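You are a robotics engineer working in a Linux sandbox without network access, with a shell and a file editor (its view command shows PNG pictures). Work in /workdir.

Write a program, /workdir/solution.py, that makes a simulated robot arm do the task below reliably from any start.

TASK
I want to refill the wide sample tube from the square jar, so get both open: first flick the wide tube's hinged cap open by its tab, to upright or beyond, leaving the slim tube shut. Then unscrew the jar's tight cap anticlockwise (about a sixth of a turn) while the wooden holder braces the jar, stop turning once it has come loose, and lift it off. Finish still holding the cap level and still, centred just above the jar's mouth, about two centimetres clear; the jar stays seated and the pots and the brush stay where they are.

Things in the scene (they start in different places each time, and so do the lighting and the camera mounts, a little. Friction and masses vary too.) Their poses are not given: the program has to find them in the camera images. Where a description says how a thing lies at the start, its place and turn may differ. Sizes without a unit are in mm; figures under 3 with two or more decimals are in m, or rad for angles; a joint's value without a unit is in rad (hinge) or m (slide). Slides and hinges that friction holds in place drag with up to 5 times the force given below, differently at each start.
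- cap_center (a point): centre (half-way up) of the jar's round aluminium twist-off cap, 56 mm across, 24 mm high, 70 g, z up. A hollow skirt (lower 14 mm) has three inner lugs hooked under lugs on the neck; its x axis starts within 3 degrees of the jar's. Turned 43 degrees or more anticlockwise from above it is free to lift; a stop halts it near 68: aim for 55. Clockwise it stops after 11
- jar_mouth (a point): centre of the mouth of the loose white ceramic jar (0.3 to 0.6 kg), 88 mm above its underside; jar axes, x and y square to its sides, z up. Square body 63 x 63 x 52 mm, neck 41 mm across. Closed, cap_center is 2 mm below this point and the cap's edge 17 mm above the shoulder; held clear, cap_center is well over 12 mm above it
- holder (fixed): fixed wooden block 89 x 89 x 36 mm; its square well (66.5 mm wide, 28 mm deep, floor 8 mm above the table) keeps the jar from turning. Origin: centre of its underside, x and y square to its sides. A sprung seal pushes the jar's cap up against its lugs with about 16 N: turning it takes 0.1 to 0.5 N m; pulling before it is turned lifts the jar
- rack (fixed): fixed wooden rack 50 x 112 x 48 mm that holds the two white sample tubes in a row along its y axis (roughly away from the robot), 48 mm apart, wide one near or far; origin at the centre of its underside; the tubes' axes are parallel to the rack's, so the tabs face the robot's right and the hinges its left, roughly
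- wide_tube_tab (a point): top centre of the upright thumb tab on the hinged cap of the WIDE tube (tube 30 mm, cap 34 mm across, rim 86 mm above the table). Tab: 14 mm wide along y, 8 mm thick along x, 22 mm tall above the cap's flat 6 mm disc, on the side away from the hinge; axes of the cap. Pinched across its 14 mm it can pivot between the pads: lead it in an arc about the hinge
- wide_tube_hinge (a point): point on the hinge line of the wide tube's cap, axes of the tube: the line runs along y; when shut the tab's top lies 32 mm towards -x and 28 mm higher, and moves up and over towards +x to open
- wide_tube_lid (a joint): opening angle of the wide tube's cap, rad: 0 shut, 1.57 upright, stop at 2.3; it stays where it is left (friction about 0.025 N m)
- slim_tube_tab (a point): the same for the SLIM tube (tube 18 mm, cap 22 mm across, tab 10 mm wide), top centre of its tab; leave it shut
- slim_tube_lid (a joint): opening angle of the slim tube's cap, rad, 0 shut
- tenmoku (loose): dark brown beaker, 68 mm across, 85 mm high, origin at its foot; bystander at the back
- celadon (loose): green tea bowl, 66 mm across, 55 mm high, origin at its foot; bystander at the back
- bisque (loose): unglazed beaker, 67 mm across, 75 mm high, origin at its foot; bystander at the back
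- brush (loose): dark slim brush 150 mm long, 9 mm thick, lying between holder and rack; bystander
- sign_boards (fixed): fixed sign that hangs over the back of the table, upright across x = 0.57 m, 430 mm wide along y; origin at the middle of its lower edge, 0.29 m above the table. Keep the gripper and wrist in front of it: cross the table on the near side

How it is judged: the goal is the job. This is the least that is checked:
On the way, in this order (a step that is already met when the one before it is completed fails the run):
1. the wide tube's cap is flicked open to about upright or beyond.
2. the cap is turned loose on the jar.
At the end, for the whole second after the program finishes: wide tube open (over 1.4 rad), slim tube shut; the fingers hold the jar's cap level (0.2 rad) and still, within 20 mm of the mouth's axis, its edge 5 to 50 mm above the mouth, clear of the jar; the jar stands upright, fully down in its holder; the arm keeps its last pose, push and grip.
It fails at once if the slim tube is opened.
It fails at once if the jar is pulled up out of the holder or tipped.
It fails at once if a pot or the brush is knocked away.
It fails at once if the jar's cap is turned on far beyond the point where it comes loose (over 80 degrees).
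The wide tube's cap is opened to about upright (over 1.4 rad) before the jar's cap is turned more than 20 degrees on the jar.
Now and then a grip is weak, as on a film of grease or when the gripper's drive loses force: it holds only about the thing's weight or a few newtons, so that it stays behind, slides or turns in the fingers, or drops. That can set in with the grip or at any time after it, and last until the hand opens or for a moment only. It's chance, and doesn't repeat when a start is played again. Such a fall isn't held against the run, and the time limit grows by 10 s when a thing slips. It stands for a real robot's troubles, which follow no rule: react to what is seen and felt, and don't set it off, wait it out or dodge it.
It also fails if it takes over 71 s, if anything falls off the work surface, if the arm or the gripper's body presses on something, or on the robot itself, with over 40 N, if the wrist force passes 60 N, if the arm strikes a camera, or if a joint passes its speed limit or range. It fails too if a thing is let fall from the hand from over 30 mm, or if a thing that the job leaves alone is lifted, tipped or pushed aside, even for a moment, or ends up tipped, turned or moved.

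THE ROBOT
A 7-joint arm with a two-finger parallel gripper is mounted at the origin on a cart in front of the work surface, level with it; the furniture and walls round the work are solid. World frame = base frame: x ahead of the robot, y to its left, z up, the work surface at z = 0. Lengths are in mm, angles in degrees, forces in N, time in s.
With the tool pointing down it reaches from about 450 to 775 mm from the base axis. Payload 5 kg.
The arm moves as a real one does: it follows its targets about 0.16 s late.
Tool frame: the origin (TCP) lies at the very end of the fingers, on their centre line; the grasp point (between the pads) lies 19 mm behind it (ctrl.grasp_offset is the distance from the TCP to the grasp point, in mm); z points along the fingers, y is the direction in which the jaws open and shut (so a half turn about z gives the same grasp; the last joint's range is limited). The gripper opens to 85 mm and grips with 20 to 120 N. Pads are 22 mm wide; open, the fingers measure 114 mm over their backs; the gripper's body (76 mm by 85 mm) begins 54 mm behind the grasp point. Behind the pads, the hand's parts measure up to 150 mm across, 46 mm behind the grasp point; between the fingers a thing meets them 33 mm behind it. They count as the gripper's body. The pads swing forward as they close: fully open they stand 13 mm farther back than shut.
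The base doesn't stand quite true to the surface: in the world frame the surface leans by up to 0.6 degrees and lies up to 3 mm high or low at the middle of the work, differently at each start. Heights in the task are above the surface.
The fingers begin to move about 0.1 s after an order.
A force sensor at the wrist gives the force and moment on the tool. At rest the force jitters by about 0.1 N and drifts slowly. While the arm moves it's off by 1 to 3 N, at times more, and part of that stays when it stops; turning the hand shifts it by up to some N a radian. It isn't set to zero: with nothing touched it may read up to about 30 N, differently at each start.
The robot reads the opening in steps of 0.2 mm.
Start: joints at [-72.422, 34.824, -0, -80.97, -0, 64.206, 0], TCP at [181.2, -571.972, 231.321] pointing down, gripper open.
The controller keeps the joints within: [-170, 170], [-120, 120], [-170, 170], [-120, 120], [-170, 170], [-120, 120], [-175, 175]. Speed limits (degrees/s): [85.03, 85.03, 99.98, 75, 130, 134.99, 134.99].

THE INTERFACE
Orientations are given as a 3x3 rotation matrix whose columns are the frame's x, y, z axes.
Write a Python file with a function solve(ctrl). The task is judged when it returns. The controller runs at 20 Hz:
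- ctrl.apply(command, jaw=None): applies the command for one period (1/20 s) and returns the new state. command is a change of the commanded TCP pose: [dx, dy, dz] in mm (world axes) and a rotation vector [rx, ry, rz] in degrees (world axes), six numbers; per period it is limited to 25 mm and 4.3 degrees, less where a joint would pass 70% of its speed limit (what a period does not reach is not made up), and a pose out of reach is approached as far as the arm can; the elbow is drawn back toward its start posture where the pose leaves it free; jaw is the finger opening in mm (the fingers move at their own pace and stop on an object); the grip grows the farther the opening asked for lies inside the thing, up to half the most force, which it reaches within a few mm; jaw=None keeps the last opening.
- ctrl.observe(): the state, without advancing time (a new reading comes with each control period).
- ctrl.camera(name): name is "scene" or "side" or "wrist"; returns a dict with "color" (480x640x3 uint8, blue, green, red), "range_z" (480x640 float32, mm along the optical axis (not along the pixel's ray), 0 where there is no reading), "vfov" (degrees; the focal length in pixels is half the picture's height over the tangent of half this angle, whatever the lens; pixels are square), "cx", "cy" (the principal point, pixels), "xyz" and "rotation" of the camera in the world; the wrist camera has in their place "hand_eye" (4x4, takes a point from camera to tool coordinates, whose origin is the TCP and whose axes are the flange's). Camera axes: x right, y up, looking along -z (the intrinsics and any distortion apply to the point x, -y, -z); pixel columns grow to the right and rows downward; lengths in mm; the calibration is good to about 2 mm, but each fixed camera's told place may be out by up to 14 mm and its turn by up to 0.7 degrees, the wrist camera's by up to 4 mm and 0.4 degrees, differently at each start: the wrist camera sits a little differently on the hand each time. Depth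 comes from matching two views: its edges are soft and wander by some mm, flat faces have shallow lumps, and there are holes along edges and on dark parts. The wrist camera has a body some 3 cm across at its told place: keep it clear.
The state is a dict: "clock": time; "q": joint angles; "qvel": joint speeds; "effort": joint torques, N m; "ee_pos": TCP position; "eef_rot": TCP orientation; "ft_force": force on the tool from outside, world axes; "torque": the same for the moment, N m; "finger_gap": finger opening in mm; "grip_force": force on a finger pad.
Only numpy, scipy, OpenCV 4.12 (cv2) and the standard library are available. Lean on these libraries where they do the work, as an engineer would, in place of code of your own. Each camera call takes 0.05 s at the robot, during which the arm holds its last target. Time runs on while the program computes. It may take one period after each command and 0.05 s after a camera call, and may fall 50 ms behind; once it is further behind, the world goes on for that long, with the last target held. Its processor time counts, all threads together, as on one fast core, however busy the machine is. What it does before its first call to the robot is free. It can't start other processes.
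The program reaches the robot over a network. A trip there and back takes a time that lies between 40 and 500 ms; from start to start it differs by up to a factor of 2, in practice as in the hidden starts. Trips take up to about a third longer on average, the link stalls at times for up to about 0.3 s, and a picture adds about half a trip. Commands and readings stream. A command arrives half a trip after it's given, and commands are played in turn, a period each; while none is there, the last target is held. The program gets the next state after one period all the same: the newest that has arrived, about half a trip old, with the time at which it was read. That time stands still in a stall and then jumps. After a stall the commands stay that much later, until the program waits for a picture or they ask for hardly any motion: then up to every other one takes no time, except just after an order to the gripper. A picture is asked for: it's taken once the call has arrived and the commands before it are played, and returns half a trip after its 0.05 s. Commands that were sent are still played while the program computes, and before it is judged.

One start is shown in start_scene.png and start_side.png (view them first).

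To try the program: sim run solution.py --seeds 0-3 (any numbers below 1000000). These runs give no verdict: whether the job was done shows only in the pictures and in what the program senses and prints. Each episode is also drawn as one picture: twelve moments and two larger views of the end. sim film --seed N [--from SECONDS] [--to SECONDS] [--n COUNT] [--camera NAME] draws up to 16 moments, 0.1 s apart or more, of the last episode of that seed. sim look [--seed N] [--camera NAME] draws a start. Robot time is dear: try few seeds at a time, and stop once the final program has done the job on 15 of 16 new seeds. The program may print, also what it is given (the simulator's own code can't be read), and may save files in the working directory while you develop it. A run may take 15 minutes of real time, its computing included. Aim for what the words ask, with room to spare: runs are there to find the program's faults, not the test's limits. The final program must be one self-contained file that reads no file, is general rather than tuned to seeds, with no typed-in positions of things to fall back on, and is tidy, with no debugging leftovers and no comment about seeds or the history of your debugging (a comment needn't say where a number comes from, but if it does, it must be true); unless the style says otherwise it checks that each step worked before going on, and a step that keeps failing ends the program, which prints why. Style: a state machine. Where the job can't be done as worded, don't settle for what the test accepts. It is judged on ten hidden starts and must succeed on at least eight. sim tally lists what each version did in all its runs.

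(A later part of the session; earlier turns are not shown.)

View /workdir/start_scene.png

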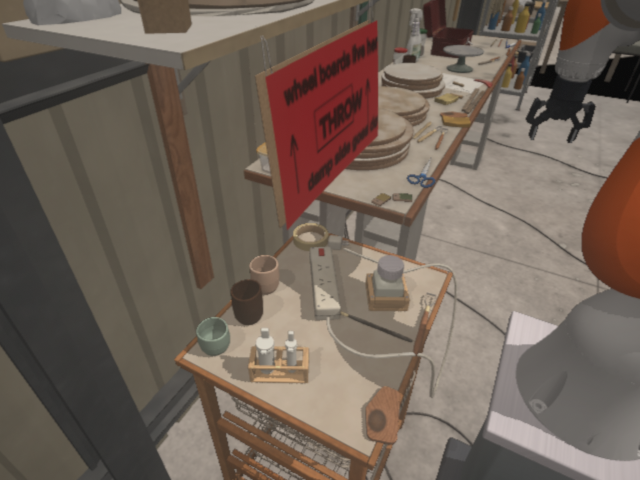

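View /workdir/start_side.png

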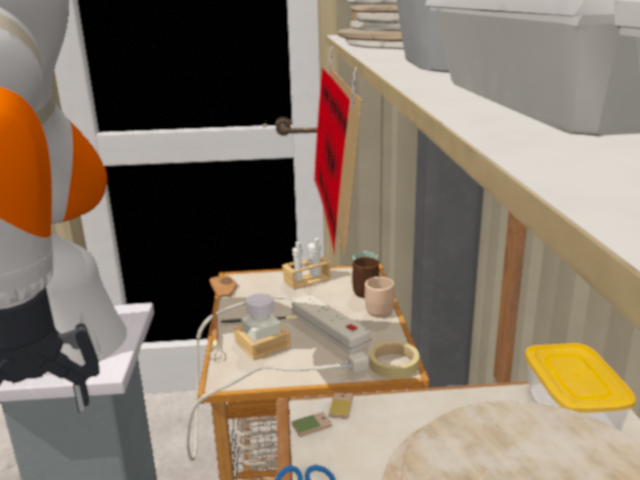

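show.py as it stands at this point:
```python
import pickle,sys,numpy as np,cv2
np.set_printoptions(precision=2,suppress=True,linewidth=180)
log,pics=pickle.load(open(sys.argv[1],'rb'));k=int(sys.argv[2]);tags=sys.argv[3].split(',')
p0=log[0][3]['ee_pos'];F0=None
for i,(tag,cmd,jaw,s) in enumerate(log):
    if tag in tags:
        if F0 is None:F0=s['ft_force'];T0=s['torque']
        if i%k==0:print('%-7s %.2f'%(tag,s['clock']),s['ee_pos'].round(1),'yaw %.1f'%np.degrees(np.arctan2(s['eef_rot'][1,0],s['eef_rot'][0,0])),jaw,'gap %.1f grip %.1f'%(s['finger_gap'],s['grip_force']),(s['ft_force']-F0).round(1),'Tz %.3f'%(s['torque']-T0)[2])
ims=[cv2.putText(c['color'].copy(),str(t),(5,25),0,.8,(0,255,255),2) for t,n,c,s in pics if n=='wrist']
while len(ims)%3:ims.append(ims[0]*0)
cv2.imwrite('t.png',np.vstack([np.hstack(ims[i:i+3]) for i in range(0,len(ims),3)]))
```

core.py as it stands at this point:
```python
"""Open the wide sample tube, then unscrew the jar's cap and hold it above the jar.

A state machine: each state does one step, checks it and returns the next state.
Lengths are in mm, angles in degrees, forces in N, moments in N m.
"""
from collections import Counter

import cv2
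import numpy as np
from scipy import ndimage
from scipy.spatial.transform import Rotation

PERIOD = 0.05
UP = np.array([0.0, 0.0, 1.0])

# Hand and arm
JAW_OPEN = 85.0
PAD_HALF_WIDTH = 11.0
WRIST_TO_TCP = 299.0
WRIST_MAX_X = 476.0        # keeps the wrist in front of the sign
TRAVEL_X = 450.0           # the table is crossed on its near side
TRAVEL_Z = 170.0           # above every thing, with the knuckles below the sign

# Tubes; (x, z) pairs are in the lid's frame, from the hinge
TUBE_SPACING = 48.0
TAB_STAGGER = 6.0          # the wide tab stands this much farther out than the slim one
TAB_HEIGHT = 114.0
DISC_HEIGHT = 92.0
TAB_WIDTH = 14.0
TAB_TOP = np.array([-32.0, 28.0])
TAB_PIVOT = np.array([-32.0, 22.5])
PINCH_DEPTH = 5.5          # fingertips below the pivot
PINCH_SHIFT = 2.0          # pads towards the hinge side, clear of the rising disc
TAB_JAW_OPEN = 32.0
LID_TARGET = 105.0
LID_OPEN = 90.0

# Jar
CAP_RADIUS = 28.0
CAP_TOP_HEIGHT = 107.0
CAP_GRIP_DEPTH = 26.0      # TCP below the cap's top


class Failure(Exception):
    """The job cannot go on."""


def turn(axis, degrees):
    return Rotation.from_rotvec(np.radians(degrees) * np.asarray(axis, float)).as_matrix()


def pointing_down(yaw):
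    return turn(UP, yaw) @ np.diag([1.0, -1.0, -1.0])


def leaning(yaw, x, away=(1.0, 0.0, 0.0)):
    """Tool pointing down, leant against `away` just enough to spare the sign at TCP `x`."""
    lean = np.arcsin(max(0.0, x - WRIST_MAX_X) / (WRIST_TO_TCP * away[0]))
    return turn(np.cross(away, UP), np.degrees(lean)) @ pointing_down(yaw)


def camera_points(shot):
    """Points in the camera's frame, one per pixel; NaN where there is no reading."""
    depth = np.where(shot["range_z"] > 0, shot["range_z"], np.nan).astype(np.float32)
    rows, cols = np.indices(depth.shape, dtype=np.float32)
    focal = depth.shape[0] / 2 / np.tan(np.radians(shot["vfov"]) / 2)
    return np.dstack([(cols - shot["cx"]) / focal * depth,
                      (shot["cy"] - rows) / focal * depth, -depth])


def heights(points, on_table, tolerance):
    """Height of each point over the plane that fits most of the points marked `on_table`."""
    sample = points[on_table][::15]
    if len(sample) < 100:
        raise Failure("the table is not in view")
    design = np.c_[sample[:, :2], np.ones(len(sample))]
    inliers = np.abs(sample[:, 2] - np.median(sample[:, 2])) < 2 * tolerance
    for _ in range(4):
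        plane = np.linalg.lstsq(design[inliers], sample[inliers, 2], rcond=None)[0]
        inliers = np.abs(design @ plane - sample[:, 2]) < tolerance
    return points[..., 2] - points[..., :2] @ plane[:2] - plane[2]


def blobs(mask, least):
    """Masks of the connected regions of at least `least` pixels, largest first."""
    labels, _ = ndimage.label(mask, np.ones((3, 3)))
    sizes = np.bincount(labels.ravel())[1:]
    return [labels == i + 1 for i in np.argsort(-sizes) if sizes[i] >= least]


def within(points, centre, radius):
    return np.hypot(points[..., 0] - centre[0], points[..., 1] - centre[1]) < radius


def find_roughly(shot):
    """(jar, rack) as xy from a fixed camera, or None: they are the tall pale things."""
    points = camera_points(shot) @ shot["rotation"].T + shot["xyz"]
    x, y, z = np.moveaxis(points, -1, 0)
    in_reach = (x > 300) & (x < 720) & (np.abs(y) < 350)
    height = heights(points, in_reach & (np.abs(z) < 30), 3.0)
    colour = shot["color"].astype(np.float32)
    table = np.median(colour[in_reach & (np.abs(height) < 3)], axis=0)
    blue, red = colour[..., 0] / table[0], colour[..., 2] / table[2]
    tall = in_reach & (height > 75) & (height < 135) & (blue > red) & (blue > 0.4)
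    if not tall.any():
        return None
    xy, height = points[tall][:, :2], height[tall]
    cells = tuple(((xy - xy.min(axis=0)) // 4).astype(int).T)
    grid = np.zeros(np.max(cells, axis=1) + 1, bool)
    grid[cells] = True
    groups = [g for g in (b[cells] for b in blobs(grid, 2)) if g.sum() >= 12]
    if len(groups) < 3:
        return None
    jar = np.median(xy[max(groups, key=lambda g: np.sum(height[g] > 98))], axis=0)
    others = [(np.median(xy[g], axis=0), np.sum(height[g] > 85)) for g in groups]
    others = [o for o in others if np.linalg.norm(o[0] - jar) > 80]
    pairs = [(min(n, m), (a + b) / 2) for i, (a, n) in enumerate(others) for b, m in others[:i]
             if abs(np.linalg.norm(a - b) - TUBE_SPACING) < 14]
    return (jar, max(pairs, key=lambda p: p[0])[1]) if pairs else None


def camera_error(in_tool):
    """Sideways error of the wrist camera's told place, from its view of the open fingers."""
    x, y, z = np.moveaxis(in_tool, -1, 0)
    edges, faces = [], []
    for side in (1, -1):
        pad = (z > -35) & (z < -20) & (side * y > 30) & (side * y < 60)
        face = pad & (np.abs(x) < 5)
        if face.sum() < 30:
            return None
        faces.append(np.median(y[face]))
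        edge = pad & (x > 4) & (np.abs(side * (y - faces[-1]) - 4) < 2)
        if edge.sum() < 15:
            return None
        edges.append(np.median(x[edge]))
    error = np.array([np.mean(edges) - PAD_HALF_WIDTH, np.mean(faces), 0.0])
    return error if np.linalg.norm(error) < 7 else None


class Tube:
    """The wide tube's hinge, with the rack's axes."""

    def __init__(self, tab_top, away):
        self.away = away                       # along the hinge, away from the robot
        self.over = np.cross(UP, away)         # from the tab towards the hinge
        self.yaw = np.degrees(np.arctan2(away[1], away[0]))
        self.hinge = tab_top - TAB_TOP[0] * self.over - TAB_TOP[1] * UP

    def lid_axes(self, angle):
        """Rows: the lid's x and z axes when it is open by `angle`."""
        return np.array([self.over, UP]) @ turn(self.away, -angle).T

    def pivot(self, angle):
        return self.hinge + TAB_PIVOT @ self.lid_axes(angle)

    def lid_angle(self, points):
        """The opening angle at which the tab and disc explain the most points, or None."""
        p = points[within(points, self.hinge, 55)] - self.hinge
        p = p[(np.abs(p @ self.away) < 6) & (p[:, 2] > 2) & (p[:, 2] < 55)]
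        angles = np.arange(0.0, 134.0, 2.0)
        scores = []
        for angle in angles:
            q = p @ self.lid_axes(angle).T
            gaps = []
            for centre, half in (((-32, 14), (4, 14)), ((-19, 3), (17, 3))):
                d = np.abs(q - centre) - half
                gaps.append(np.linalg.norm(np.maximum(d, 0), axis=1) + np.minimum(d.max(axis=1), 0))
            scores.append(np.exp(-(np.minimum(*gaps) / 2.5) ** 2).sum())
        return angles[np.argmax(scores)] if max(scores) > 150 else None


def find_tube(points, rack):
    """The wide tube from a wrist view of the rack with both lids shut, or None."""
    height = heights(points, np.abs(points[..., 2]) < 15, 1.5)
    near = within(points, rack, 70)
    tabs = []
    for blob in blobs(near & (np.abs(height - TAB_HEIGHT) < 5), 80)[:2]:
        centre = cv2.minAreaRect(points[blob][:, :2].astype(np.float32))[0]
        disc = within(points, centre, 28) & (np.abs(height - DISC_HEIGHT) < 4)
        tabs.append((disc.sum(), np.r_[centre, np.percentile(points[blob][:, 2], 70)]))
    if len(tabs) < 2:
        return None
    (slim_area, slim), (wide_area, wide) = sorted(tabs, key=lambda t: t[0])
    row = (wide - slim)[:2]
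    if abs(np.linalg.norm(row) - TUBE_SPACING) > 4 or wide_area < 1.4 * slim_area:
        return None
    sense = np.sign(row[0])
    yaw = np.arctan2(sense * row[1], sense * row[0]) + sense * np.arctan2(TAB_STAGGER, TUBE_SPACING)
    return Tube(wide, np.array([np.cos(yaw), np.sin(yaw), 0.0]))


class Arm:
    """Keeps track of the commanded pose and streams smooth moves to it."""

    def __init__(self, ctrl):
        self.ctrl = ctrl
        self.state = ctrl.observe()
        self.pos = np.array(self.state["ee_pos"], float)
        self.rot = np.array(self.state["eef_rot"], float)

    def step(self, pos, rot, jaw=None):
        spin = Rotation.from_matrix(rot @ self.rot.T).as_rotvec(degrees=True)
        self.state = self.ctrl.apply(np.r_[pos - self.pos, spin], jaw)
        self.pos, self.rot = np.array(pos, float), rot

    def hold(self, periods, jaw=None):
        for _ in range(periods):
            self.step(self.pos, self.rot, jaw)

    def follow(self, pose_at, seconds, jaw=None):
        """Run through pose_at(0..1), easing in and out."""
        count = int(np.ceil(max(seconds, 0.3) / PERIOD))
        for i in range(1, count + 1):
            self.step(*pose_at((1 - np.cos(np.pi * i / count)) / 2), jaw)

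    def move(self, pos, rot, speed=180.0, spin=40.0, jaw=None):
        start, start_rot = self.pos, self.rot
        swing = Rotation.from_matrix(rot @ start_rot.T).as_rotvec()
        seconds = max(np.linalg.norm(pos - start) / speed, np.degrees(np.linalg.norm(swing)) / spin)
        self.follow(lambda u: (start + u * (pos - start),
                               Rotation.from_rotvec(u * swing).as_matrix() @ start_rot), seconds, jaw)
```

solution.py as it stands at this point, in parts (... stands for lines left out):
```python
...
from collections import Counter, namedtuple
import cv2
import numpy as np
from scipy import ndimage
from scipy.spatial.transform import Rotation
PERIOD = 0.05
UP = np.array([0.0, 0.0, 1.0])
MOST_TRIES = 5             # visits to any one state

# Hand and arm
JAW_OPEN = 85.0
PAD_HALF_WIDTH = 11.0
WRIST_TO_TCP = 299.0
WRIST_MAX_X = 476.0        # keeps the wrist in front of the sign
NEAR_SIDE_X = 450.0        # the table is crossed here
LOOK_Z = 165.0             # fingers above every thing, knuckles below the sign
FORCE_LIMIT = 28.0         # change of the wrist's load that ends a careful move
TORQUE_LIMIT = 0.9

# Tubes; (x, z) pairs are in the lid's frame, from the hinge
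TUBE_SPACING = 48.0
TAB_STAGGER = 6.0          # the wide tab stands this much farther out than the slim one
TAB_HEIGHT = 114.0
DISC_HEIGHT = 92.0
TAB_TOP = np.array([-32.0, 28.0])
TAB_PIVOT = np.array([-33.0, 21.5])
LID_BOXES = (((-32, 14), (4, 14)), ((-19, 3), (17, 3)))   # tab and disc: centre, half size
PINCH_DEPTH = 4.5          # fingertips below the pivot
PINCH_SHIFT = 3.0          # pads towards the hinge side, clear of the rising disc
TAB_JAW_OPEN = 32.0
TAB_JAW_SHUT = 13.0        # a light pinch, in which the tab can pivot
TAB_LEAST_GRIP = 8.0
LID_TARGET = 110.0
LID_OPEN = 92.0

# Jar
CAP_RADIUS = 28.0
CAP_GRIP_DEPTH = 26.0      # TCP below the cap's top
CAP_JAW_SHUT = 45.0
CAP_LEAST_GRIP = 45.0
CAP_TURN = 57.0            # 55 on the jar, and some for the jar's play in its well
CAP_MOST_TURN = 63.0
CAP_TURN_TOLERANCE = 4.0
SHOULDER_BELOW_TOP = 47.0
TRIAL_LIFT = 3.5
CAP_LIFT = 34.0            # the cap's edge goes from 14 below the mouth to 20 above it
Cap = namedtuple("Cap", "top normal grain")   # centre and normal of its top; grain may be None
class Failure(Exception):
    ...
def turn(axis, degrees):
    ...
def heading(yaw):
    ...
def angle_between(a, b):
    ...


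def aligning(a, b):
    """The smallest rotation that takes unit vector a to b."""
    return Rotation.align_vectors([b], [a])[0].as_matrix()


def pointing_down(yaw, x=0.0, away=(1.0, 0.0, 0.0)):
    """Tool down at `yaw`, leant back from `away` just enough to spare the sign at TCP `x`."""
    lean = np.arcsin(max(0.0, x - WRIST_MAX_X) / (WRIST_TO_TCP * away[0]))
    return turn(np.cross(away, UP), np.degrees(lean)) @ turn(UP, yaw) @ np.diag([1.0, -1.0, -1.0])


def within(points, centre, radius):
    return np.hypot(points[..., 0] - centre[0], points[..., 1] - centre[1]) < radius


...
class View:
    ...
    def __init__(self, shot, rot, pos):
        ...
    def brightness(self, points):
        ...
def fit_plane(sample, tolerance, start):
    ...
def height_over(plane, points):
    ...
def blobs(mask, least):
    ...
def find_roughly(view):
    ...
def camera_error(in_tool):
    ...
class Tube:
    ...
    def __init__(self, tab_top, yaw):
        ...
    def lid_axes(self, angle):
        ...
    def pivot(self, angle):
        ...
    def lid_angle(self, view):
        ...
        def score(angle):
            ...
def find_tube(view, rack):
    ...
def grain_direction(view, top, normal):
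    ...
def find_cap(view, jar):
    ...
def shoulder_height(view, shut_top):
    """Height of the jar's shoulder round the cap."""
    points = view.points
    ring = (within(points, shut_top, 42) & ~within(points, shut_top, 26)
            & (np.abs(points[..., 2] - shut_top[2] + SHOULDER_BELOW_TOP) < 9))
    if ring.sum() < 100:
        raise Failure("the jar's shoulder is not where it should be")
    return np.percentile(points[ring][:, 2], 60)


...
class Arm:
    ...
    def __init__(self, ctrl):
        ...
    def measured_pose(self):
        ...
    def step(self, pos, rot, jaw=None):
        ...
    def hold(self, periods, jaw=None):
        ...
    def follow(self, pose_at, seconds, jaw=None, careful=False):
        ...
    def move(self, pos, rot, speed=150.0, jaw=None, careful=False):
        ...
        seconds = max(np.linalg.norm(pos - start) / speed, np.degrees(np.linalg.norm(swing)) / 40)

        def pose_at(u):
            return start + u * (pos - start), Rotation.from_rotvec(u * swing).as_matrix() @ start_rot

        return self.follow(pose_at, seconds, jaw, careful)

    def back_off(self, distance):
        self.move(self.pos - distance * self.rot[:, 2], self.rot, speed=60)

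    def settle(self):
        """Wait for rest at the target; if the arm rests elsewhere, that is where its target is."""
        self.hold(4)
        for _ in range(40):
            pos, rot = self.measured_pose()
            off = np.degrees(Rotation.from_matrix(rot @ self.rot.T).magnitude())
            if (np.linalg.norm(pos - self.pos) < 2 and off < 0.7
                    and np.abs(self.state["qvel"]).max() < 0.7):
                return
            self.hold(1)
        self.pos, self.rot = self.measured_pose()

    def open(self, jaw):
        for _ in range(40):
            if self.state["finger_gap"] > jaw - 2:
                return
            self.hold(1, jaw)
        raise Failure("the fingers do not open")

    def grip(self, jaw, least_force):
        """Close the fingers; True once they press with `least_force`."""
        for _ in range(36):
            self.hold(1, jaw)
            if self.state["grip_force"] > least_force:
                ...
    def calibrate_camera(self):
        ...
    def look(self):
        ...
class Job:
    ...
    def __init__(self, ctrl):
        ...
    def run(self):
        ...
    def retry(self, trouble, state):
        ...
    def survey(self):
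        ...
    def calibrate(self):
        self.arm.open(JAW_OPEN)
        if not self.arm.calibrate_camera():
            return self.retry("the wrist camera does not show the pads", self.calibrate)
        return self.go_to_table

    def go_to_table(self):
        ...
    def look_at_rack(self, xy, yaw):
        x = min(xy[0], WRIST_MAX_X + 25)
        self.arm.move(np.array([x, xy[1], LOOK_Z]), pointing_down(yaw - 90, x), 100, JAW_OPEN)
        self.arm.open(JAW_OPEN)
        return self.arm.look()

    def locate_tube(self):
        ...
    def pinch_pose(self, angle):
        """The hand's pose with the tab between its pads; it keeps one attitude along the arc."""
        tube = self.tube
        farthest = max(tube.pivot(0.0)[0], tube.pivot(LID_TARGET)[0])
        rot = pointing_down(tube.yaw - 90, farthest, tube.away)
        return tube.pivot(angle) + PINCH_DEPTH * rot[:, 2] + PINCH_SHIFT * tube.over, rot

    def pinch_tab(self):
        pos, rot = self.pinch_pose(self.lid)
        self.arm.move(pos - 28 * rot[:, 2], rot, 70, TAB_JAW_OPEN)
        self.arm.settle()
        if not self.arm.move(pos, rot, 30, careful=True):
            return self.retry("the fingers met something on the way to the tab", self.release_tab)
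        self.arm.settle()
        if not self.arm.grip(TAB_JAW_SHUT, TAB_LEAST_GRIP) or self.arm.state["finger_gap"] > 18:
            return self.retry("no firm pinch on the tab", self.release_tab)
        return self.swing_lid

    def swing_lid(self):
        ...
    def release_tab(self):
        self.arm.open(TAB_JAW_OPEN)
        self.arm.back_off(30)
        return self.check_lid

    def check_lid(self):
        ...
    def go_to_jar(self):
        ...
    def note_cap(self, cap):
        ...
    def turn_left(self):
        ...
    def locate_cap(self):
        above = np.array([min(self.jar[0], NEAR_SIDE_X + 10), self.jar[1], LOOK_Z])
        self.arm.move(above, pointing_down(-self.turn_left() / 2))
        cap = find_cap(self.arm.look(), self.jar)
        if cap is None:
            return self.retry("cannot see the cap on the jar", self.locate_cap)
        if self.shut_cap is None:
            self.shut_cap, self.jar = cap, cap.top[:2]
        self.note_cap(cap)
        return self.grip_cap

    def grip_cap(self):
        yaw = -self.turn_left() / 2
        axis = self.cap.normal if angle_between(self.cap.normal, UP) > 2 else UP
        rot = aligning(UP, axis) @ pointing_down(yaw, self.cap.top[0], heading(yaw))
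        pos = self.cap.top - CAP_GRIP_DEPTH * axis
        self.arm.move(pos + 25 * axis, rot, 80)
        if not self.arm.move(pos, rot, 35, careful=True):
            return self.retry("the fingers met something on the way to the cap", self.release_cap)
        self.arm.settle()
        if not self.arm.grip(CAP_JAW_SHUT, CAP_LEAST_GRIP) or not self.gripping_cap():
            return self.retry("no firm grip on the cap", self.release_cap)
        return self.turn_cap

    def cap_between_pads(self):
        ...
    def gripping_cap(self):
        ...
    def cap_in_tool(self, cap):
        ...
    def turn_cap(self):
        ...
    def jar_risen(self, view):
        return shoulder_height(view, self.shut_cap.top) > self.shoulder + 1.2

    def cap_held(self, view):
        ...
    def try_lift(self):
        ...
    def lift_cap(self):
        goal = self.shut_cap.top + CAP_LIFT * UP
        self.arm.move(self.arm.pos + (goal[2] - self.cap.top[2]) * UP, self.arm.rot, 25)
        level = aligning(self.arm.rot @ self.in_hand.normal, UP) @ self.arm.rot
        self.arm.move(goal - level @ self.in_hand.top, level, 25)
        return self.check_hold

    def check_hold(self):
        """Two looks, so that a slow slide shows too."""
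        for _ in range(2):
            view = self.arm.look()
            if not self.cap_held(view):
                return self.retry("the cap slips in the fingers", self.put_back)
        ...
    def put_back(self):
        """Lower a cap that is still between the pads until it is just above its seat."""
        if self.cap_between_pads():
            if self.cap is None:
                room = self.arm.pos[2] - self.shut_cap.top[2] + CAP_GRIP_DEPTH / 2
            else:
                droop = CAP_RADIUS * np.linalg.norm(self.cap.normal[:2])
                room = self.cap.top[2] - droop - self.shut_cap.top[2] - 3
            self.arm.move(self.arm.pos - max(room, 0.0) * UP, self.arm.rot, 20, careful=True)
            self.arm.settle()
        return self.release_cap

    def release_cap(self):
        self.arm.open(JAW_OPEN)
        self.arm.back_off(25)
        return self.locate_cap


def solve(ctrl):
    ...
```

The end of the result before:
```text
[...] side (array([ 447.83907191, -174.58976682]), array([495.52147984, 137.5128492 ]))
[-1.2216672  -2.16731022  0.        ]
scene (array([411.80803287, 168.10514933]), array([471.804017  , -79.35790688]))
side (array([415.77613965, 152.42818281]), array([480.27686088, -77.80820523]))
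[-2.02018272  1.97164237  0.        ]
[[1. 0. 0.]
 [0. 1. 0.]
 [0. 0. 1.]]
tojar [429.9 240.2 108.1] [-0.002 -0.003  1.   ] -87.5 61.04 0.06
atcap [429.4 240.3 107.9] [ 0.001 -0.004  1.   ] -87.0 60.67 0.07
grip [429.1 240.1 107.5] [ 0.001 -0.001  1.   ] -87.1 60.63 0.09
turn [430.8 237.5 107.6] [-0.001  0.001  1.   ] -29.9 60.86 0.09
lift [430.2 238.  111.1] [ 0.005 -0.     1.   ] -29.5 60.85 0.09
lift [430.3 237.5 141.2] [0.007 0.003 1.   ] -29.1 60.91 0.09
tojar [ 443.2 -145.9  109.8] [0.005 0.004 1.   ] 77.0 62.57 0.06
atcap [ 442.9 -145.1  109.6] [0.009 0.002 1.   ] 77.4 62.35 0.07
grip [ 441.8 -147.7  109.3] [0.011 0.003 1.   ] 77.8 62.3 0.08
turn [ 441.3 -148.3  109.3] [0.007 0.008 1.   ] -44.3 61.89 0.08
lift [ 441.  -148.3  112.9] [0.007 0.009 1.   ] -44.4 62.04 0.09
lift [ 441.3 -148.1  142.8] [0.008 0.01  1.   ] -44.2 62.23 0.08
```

```bash
cd /workdir; sim run dev.py --seeds 3-8
```

```text
seed 3: ran (36.48 s, 0.48 s of it while the program computed)
  peaks (forces smoothed over 0.04 s; joint_speed as a share of its limit): {'wrist_N': 14.73, 'joint_speed': 0.48}
  printed:
    Done: lid open 100 degrees, cap turned 57 degrees and held 20 mm above the mouth.
    jar [466.7 -96.6] rack [518.  217.8] hinge [487.2 226.   86.4] yaw 14.2 lean 3.8 err [0.4 0.8 0. ]
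    {'swing_lid': 9, 'release_tab': 9, 'grip_cap': 16, 'turn_cap': 15, 'try_lift': 14}
    d/r518_217.pkl
seed 4: ran (34.93 s, 0.55 s of it while the program computed)
  peaks (forces smoothed over 0.04 s; joint_speed as a share of its limit): {'wrist_N': 14.64, 'joint_speed': 0.42}
  printed:
    Done: lid open 100 degrees, cap turned 57 degrees and held 20 mm above the mouth.
    jar [534.  198.4] rack [ 489.5 -122.6] hinge [ 518.5 -114.5   87.2] yaw -11.4 lean 9.6 err [0.8 0.6 0. ]
    {'swing_lid': 11, 'release_tab': 10, 'grip_cap': 15, 'turn_cap': 15, 'try_lift': 14}
    d/r489_-122.pkl
seed 5: ran (31.35 s, 0.43 s of it while the program computed)
  peaks (forces smoothed over 0.04 s; joint_speed as a share of its limit): {'wrist_N': 15.68, 'joint_speed': 0.53}
  printed:
    Done: lid open 100 degrees, cap turned 56 degrees and held 20 mm above the mouth.
    jar [444.4 -97.7] rack [550.7 169.6] hinge [518.6 186.9  84.2] yaw 2.3 lean 8.5 err [2.7 1.8 0. ]
    {'swing_lid': 14, 'release_tab': 12, 'grip_cap': 16, 'turn_cap': 15, 'try_lift': 15}
    d/r550_169.pkl
seed 6: ran (35.63 s, 0.42 s of it while the program computed)
  peaks (forces smoothed over 0.04 s; joint_speed as a share of its limit): {'wrist_N': 14.99, 'joint_speed': 0.42}
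  printed:
    Done: lid open 100 degrees, cap turned 57 degrees and held 19 mm above the mouth.
    jar [501.4 223.1] rack [458.6 -54.2] hinge [465.4 -35.1  92.2] yaw 13.6 lean 0.0 err [-0.1  1.8  0. ]
    {'pinch_tab': 6, 'swing_lid': 12, 'release_tab': 12, 'grip_cap': 16, 'turn_cap': 15, 'try_lift': 14}
    d/r458_-54.pkl
seed 7: ran (30.63 s, 0.49 s of it while the program computed)
  peaks (forces smoothed over 0.04 s; joint_speed as a share of its limit): {'wrist_N': 15.23, 'joint_speed': 0.56}
  printed:
    Done: lid open 98 degrees, cap turned 58 degrees and held 20 mm above the mouth.
    jar [418.7 -75.9] rack [463. 166.] hinge [456.6 186.8  88.2] yaw -15.6 lean 0.0 err [-0.5 -0.4  0. ]
    {'swing_lid': 10, 'release_tab': 10, 'grip_cap': 16, 'turn_cap': 16, 'try_lift': 16}
    d/r463_166.pkl
seed 8: ran (33.62 s, 0.51 s of it while the program computed)
  peaks (forces smoothed over 0.04 s; joint_speed as a share of its limit): {'wrist_N': 15.26, 'joint_speed': 0.42}
  printed:
    Done: lid open 102 degrees, cap turned 57 degrees and held 20 mm above the mouth.
    jar [437.5 164.6] rack [447.7 -94.2] hinge [425.3 -71.3  87.9] yaw -24.5 lean 0.0 err [-0.8 -0.9  0. ]
    {'swing_lid': 10, 'release_tab': 10, 'grip_cap': 15, 'turn_cap': 16, 'try_lift': 15}
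    d/r447_-94.pkl
seed 3 drawn, picture: /workdir/pics/film_15_3.png
seed 4 drawn, picture: /workdir/pics/film_15_4.png
seed 5 drawn, picture: /workdir/pics/film_15_5.png
seed 6 drawn, picture: /workdir/pics/film_15_6.png
seed 7 drawn, picture: /workdir/pics/film_15_7.png
seed 8 drawn, picture: /workdir/pics/film_15_8.png
6 run
```

View /workdir/pics/film_15_4.png

```bash
cd /workdir; python3 - <<'E'
import pickle,glob,numpy as np
np.set_printoptions(precision=0,suppress=True,linewidth=160)
for f in sorted(glob.glob('d/r*')):
    log,pics=pickle.load(open(f,'rb'))
    q=np.array([l[3]['q'] for l in log]);p=np.array([l[3]['ee_pos'] for l in log]);R=np.array([l[3]['eef_rot'] for l in log])
    w=p-299*R[:,:,2];cam=p+R@[68,-3.5,-143]
    def cl(c,r): return np.min(np.hypot(np.maximum(565-c[:,0],0),np.maximum(287-c[:,2],0)))-r
    print(f,q.min(0),q.max(0),'wrist',round(cl(w,80)),'cam',round(cl(cam,18)),'l7',round(cl(p-218*R[:,:,2],60)),'body',round(cl(p-150*R[:,:,2],45)),'kn',round(min(cl(p+R@[0,s*65,-85],15) for s in(1,-1))))
E
```

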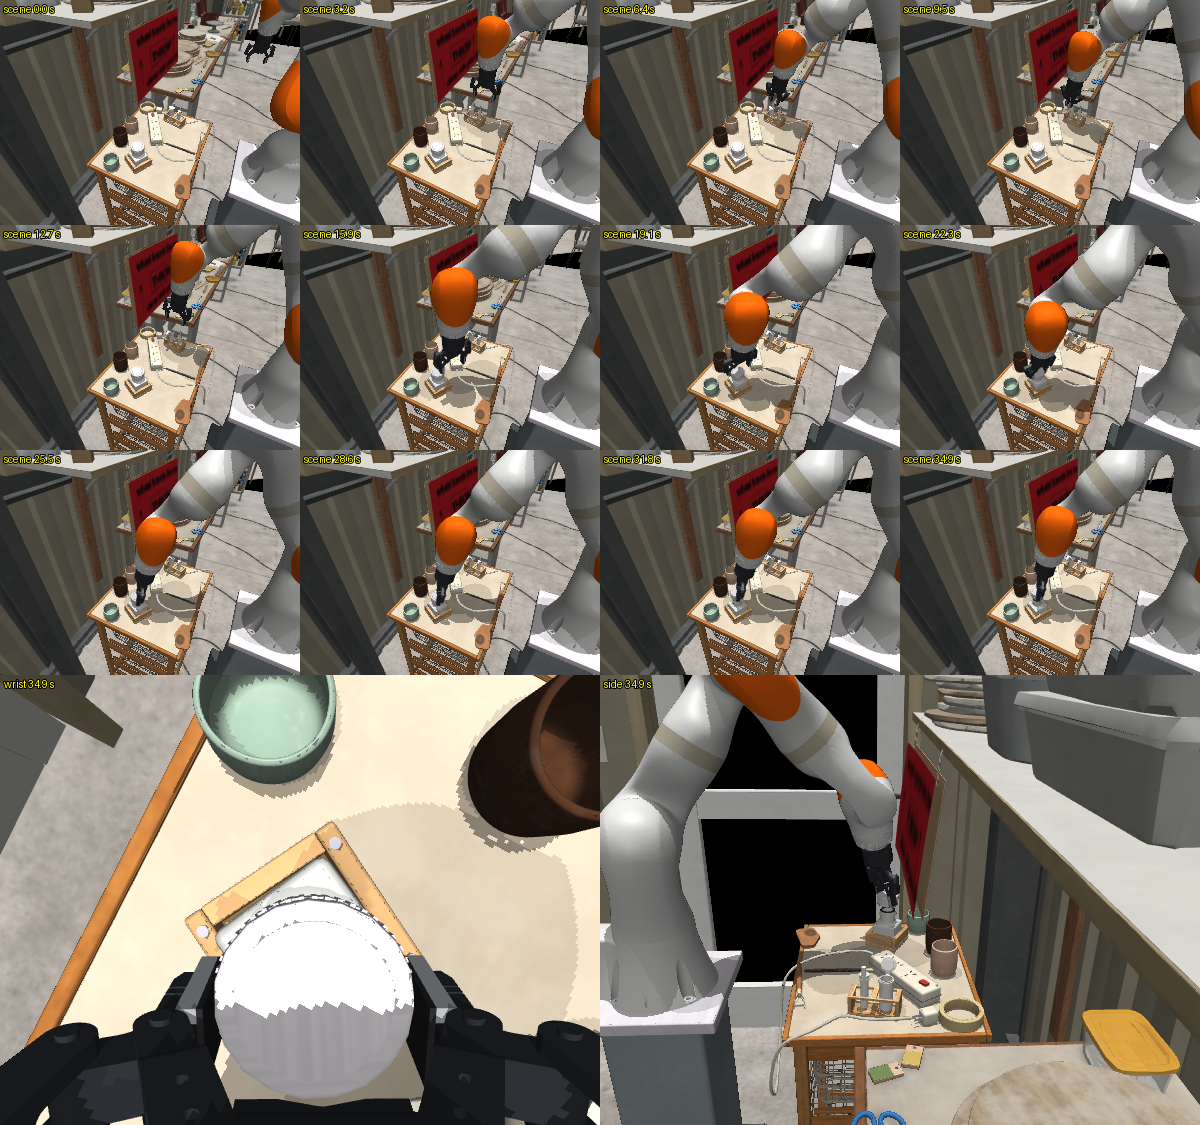

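```text
d/r447_-94.pkl [ -72.   21.   -2. -117.  -13.   35.   -6.] [ 17.  35.  17. -81.   2.  64. 109.] wrist 35 cam 42 l7 55 body 70 kn 40
d/r458_-54.pkl [ -72.   23.   -2. -112.  -11.   35.   -4.] [ 28.  39.  12. -81.   0.  64.  85.] wrist 9 cam 6 l7 22 body 33 kn 37
d/r463_166.pkl [ -72.   19.   -1. -118.  -13.   32.  -32.] [ 25.  36.  14. -81.   1.  64. 131.] wrist 19 cam 73 l7 39 body 54 kn 37
d/r489_-122.pkl [ -72.   24.   -7. -111.  -15.   25.  -10.] [ 31.  40.  15. -81.   2.  64.  93.] wrist 8 cam -2 l7 13 body 20 kn 18
d/r518_217.pkl [ -72.   23.   -1. -111.  -11.   36.  -38.] [ 29.  37.  11. -81.   0.  64. 119.] wrist 9 cam 23 l7 22 body 32 kn 17
d/r550_169.pkl [ -72.   23.   -2. -113.  -13.   32.  -34.] [ 27.  37.  13. -81.   0.  64. 115.] wrist 8 cam 37 l7 17 body 25 kn 17
```

```bash
cd /workdir; python3 - <<'E'
s=open('solution.py').read()
def rep(a,b):
    global s
    assert s.count(a)==1,a
    s=s.replace(a,b)
rep('''WRIST_MAX_X = 476.0        # keeps the wrist in front of the sign
NEAR_SIDE_X = 450.0        # the table is crossed here
LOOK_Z = 165.0             # fingers above every thing, knuckles below the sign
''','''WRIST_MIN_REACH = 440.0    # keeps the elbow off its limit
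SIGN_X = 557.0             # the sign's face, less a margin
BULGES = ((WRIST_TO_TCP, 80.0), (180.0, 50.0))   # wrist and flange: behind the TCP, radius
NEAR_SIDE_X = 455.0        # the table is crossed here
LOOK_MAX_X = 492.0         # keeps the open hand's knuckles in front of the sign
LOOK_Z = 160.0             # fingers above every thing
''')
rep('''def pointing_down(yaw, x=0.0, away=(1.0, 0.0, 0.0)):
    """Tool down at `yaw`, leant back from `away` just enough to spare the sign at TCP `x`."""
    lean = np.arcsin(max(0.0, x - WRIST_MAX_X) / (WRIST_TO_TCP * away[0]))
    return turn(np.cross(away, UP), np.degrees(lean)) @ turn(UP, yaw) @ np.diag([1.0, -1.0, -1.0])
''','''def pointing_down(yaw, places=(), away=(1.0, 0.0, 0.0)):
    """Tool down at `yaw`, leant along `away` as far as the sign or the elbow need at `places`."""
    back = max([0.0] + [(p[0] + radius - SIGN_X) / behind for p in places for behind, radius in BULGES])
    out = max([0.0] + [(WRIST_MIN_REACH - np.hypot(p[0], p[1])) / WRIST_TO_TCP for p in places])
    lean = np.degrees(np.arcsin(back / away[0] - out))
    return turn(np.cross(away, UP), lean) @ turn(UP, yaw) @ np.diag([1.0, -1.0, -1.0])
''')
rep('''TAB_JAW_OPEN = 32.0
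TAB_JAW_SHUT = 13.0        # a light pinch, in which the tab can pivot
TAB_LEAST_GRIP = 8.0
''','''TAB_WIDTH = 14.0
TAB_JAW_OPEN = 30.0
TAB_SQUEEZE = 1.2          # a light pinch, in which the tab can pivot
TAB_LEAST_GRIP = 8.0
''')
rep("CAP_GRIP_DEPTH = 26.0      # TCP below the cap's top\n","CAP_HEIGHT = 24.0\nCAP_GRIP_DEPTH = 16.0      # TCP beyond the cap's centre\n")
rep('''    """Height of the jar's shoulder round the cap."""''','''    """Height of the jar's shoulder round the cap, or None if the cap hides it."""''')
rep('''    if ring.sum() < 100:
        raise Failure("the jar's shoulder is not where it should be")
    return np.percentile(points[ring][:, 2], 60)
''','''    return np.percentile(points[ring][:, 2], 60) if ring.sum() > 300 else None
''')
rep('''    def back_off(self, distance):
        self.move(self.pos - distance * self.rot[:, 2], self.rot, speed=60)

''','')
rep('''    def open(self, jaw):
        for _ in range(40):
            if self.state["finger_gap"] > jaw - 2:
                return
            self.hold(1, jaw)
        raise Failure("the fingers do not open")
''','''    def open_to(self, jaw):
        for _ in range(40):
            self.hold(1, jaw)
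            if abs(self.state["finger_gap"] - jaw) < 2:
                return
        raise Failure(f"the fingers do not move to {jaw:.0f} mm")
''')
s=s.replace('self.arm.open(','self.arm.open_to(')
rep('''        x = min(xy[0], WRIST_MAX_X + 25)
        self.arm.move(np.array([x, xy[1], LOOK_Z]), pointing_down(yaw - 90, x), 100, JAW_OPEN)
        self.arm.open_to(JAW_OPEN)
''','''        above = np.array([min(xy[0], LOOK_MAX_X), xy[1], LOOK_Z])
        self.arm.move(above, pointing_down(yaw - 90, [above]), 100)
        self.arm.open_to(JAW_OPEN)
''')
rep('''        farthest = max(tube.pivot(0.0)[0], tube.pivot(LID_TARGET)[0])
        rot = pointing_down(tube.yaw - 90, farthest, tube.away)
''','''        rot = pointing_down(tube.yaw - 90, [tube.pivot(0.0), tube.pivot(LID_TARGET)], tube.away)
''')
rep('''        self.arm.move(pos - 28 * rot[:, 2], rot, 70, TAB_JAW_OPEN)
''','''        self.arm.open_to(TAB_JAW_OPEN)
        self.arm.move(pos - 28 * rot[:, 2], rot, 70)
''')
rep('''        if not self.arm.grip(TAB_JAW_SHUT, TAB_LEAST_GRIP) or self.arm.state["finger_gap"] > 18:
''','''        slant = abs(rot[:, 2] @ self.tube.away)      # leaning pads meet the tab across its corners
        jaw = TAB_WIDTH - TAB_SQUEEZE + slant * PINCH_DEPTH
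        if not self.arm.grip(jaw, TAB_LEAST_GRIP) or self.arm.state["finger_gap"] > jaw + 5:
''')
rep("        self.arm.back_off(30)\n","        self.arm.move(self.arm.pos - 30 * self.arm.rot[:, 2], self.arm.rot, 60)\n")
rep("min(self.jar[0], NEAR_SIDE_X + 10)","min(self.jar[0], NEAR_SIDE_X)")
rep("pointing_down(-self.turn_left() / 2))","pointing_down(-self.turn_left() / 2, [above]))")
rep('''        rot = aligning(UP, axis) @ pointing_down(yaw, self.cap.top[0], heading(yaw))
        pos = self.cap.top - CAP_GRIP_DEPTH * axis
        self.arm.move(pos + 25 * axis, rot, 80)
''','''        rot = aligning(UP, axis) @ pointing_down(yaw, [self.cap.top], heading(yaw))
        pos = self.cap.top - CAP_HEIGHT / 2 * axis + CAP_GRIP_DEPTH * rot[:, 2]
        above = pos + 30 * axis
        if above[0] > NEAR_SIDE_X + 25:     # come in low, with the camera under the sign
            self.arm.move(np.r_[self.arm.pos[:2], above[2]], self.arm.rot, 80)
        self.arm.move(above, rot, 80)
''')
rep('''        return shoulder_height(view, self.shut_cap.top) > self.shoulder + 1.2
''','''        now = shoulder_height(view, self.shut_cap.top)
        return None not in (now, self.shoulder) and now > self.shoulder + 1.2
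''')
rep("self.shut_cap.top[2] + CAP_GRIP_DEPTH / 2","self.shut_cap.top[2] + CAP_HEIGHT / 2")
rep('''        self.arm.back_off(25)
''','''        x, y, z = self.arm.pos
        z = max(z, self.shut_cap.top[2] + 5)
        self.arm.move(np.array([x, y, z]), self.arm.rot, 60)
        if x > NEAR_SIDE_X + 25:            # leave low, with the camera under the sign
            back = self.arm.rot[:, 0] * [1, 1, 0]
            self.arm.move(self.arm.pos - (x - NEAR_SIDE_X) * back, self.arm.rot, 80)
''')
open('solution.py','w').write(s)
E
cat solution.py spy.py > dev.py
(cat dev.py; echo "SIGN_X=505.;LOOK_MAX_X=450.") > f1.py
cat > f2.py <<'E'
def FAULT(s,t):
    # weak pinch half-way round, weak grip in the turn, dropped cap aloft
    if t=='swing_lid' and 28<s.n[t]<70: return 17
    if t=='turn_cap' and 30<s.n[t]<70: return 57.5
    if t=='check_hold' and s.n[t]<=4: return 60
    return s.jaw
E
cat dev.py f2.py > f2r.py
sim run f1.py --seeds 5; python3 show.py d/r550_169.pkl 5 pinch_tab,swing_lid | tail -28; cp t.png ta.png; sim run f2r.py --seeds 4
```

```text
seed 5: ran (45.0 s, 0.54 s of it while the program computed)
  peaks (forces smoothed over 0.04 s; joint_speed as a share of its limit): {'wrist_N': 19.65, 'joint_speed': 0.53}
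  printed:
    11.4 s: the lid resists
    14.0 s: the lid is open by only 28 degrees
    18.9 s: the lid resists
    21.4 s: the lid is open by only 46 degrees
    Done: lid open 102 degrees, cap turned 57 degrees and held 20 mm above the mouth.
    jar [444.6 -97.6] rack [550.7 169.6] hinge [518.8 187.3  84.2] yaw 2.1 lean 21.2 err [2.7 1.7 0. ]
    {'pinch_tab': 10, 'swing_lid': 19, 'release_tab': 22, 'grip_cap': 15, 'turn_cap': 17, 'try_lift': 17}
    d/r550_169.pkl
seed 5 drawn, picture: /workdir/pics/film_16_5.png
1 run
pinch_tab 17.67 [521.  171.3 114.5] yaw -87.9 14.427530842630347 gap 30.0 grip 0.0 [-0.5  0.1 -0.2] Tz -0.101
pinch_tab 17.92 [520.8 171.3 114.4] yaw -87.9 None gap 15.2 grip 38.9 [-6.3  0.1  6.1] Tz -0.283
swing_lid 18.18 [520.8 171.3 114.4] yaw -87.9 None gap 15.2 grip 38.9 [-6.5  0.3  5.9] Tz -0.263
swing_lid 18.43 [520.7 171.6 114.6] yaw -87.9 None gap 15.2 grip 38.1 [-4.6 -3.2  2.3] Tz -0.492
swing_lid 18.68 [520.4 173.9 115.8] yaw -87.9 None gap 15.2 grip 37.2 [-3.5 -9.6  0.6] Tz -0.821
pinch_tab 21.70 [450.  187.3 160. ] yaw -87.9 30.0 gap 85.1 grip 0.0 [ 0.  -0.1 -0.2] Tz 0.002
pinch_tab 21.96 [450.  187.3 160. ] yaw -87.9 30.0 gap 52.4 grip 0.0 [ 0.1 -0.2 -0.1] Tz -0.004
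pinch_tab 22.20 [450.  187.3 160. ] yaw -87.9 None gap 30.0 grip 0.0 [ 0.1  0.  -0.1] Tz -0.000
pinch_tab 22.45 [452.5 187.1 159.4] yaw -87.9 None gap 30.0 grip 0.0 [-0.5  0.3  0.1] Tz 0.002
pinch_tab 22.70 [468.7 185.7 155.2] yaw -87.9 None gap 30.0 grip 0.0 [-0.4  0.8  0.5] Tz -0.036
pinch_tab 22.96 [493.7 183.6 148.8] yaw -87.9 None gap 30.0 grip 0.0 [-0.6  0.9 -0.7] Tz -0.092
pinch_tab 23.21 [508.4 182.6 145.2] yaw -87.9 None gap 30.0 grip 0.0 [-0.6  0.2 -0.5] Tz -0.087
pinch_tab 23.45 [510.4 182.5 144.8] yaw -87.9 None gap 30.0 grip 0.0 [-0.4  0.1 -0.2] Tz -0.110
pinch_tab 23.71 [510.5 182.5 144.6] yaw -87.9 None gap 30.0 grip 0.0 [-0.7  0.2  0.1] Tz -0.095
pinch_tab 23.96 [512.1 182.6 140.6] yaw -87.9 None gap 30.0 grip 0.0 [-1.1 -0.1  0.5] Tz -0.106
pinch_tab 24.21 [515.8 182.7 131.3] yaw -87.9 None gap 30.0 grip 0.0 [-0.7 -0.  -0.1] Tz -0.112
pinch_tab 24.46 [519.2 182.8 122.2] yaw -87.9 None gap 30.0 grip 0.0 [-0.1  0.3 -0.6] Tz -0.095
pinch_tab 24.71 [520.5 182.9 118.9] yaw -87.9 None gap 30.0 grip 0.0 [-0.3  0.1 -0.1] Tz -0.101
pinch_tab 24.96 [520.6 182.9 118.7] yaw -87.9 14.427530842630347 gap 26.4 grip 0.0 [-0.2  0.  -0.2] Tz -0.096
pinch_tab 25.21 [520.4 182.9 118.6] yaw -87.9 None gap 15.2 grip 32.2 [-4.9  0.1  4.1] Tz -0.299
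swing_lid 25.45 [520.4 182.9 118.6] yaw -87.9 None gap 15.2 grip 32.2 [-5.   0.2  4. ] Tz -0.308
swing_lid 25.71 [520.3 183.9 118.8] yaw -87.9 None gap 15.2 grip 31.9 [-4.7 -3.5  4.7] Tz -0.530
swing_lid 25.96 [520.1 187.9 119.1] yaw -87.9 None gap 15.0 grip 30.9 [ -5.5 -12.5   9.7] Tz -1.005
swing_lid 26.20 [519.9 195.2 118.8] yaw -87.9 None gap 15.0 grip 23.4 [-2.7 -7.2  5.3] Tz -0.770
swing_lid 26.45 [519.9 204.2 116.7] yaw -87.9 None gap 14.8 grip 16.7 [-1.  -4.2  4.1] Tz -0.505
swing_lid 26.71 [519.8 212.4 112.5] yaw -87.9 None gap 14.8 grip 13.7 [ 1.2 -3.5  5.5] Tz -0.336
swing_lid 26.96 [519.8 218.2 108.1] yaw -87.9 None gap 14.8 grip 15.9 [ 2.  -2.6  8.6] Tz -0.160
swing_lid 27.21 [519.8 221.2 105. ] yaw -87.8 None gap 14.8 grip 18.9 [ 1.3 -1.2 11.3] Tz 0.014
seed 4: stopped at 71.00 s: out of time (71.0 s, 0.67 s of it while the program computed)
  peaks (forces smoothed over 0.04 s; joint_speed as a share of its limit): {'wrist_N': 13.71, 'joint_speed': 0.5}
  printed:
    13.5 s: the lid is open by only 42 degrees
    40.3 s: the cap is still hooked to the jar
    51.9 s: the cap is still hooked to the jar
    60.4 s: the cap is still hooked to the jar
    69.0 s: the cap is still hooked to the jar
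    jar [534.  199.1] rack [ 489.5 -122.6] hinge [ 518.8 -114.5   87.3] yaw -11.3 lean 9.4 err [0.8 0.7 0. ]
    {'swing_lid': 9, 'release_tab': 7, 'grip_cap': 15, 'turn_cap': 15, 'try_lift': 14, 'release_cap': 13}
    d/r489_-122.pkl
seed 4 drawn, picture: /workdir/pics/film_17_4.png
1 run
```

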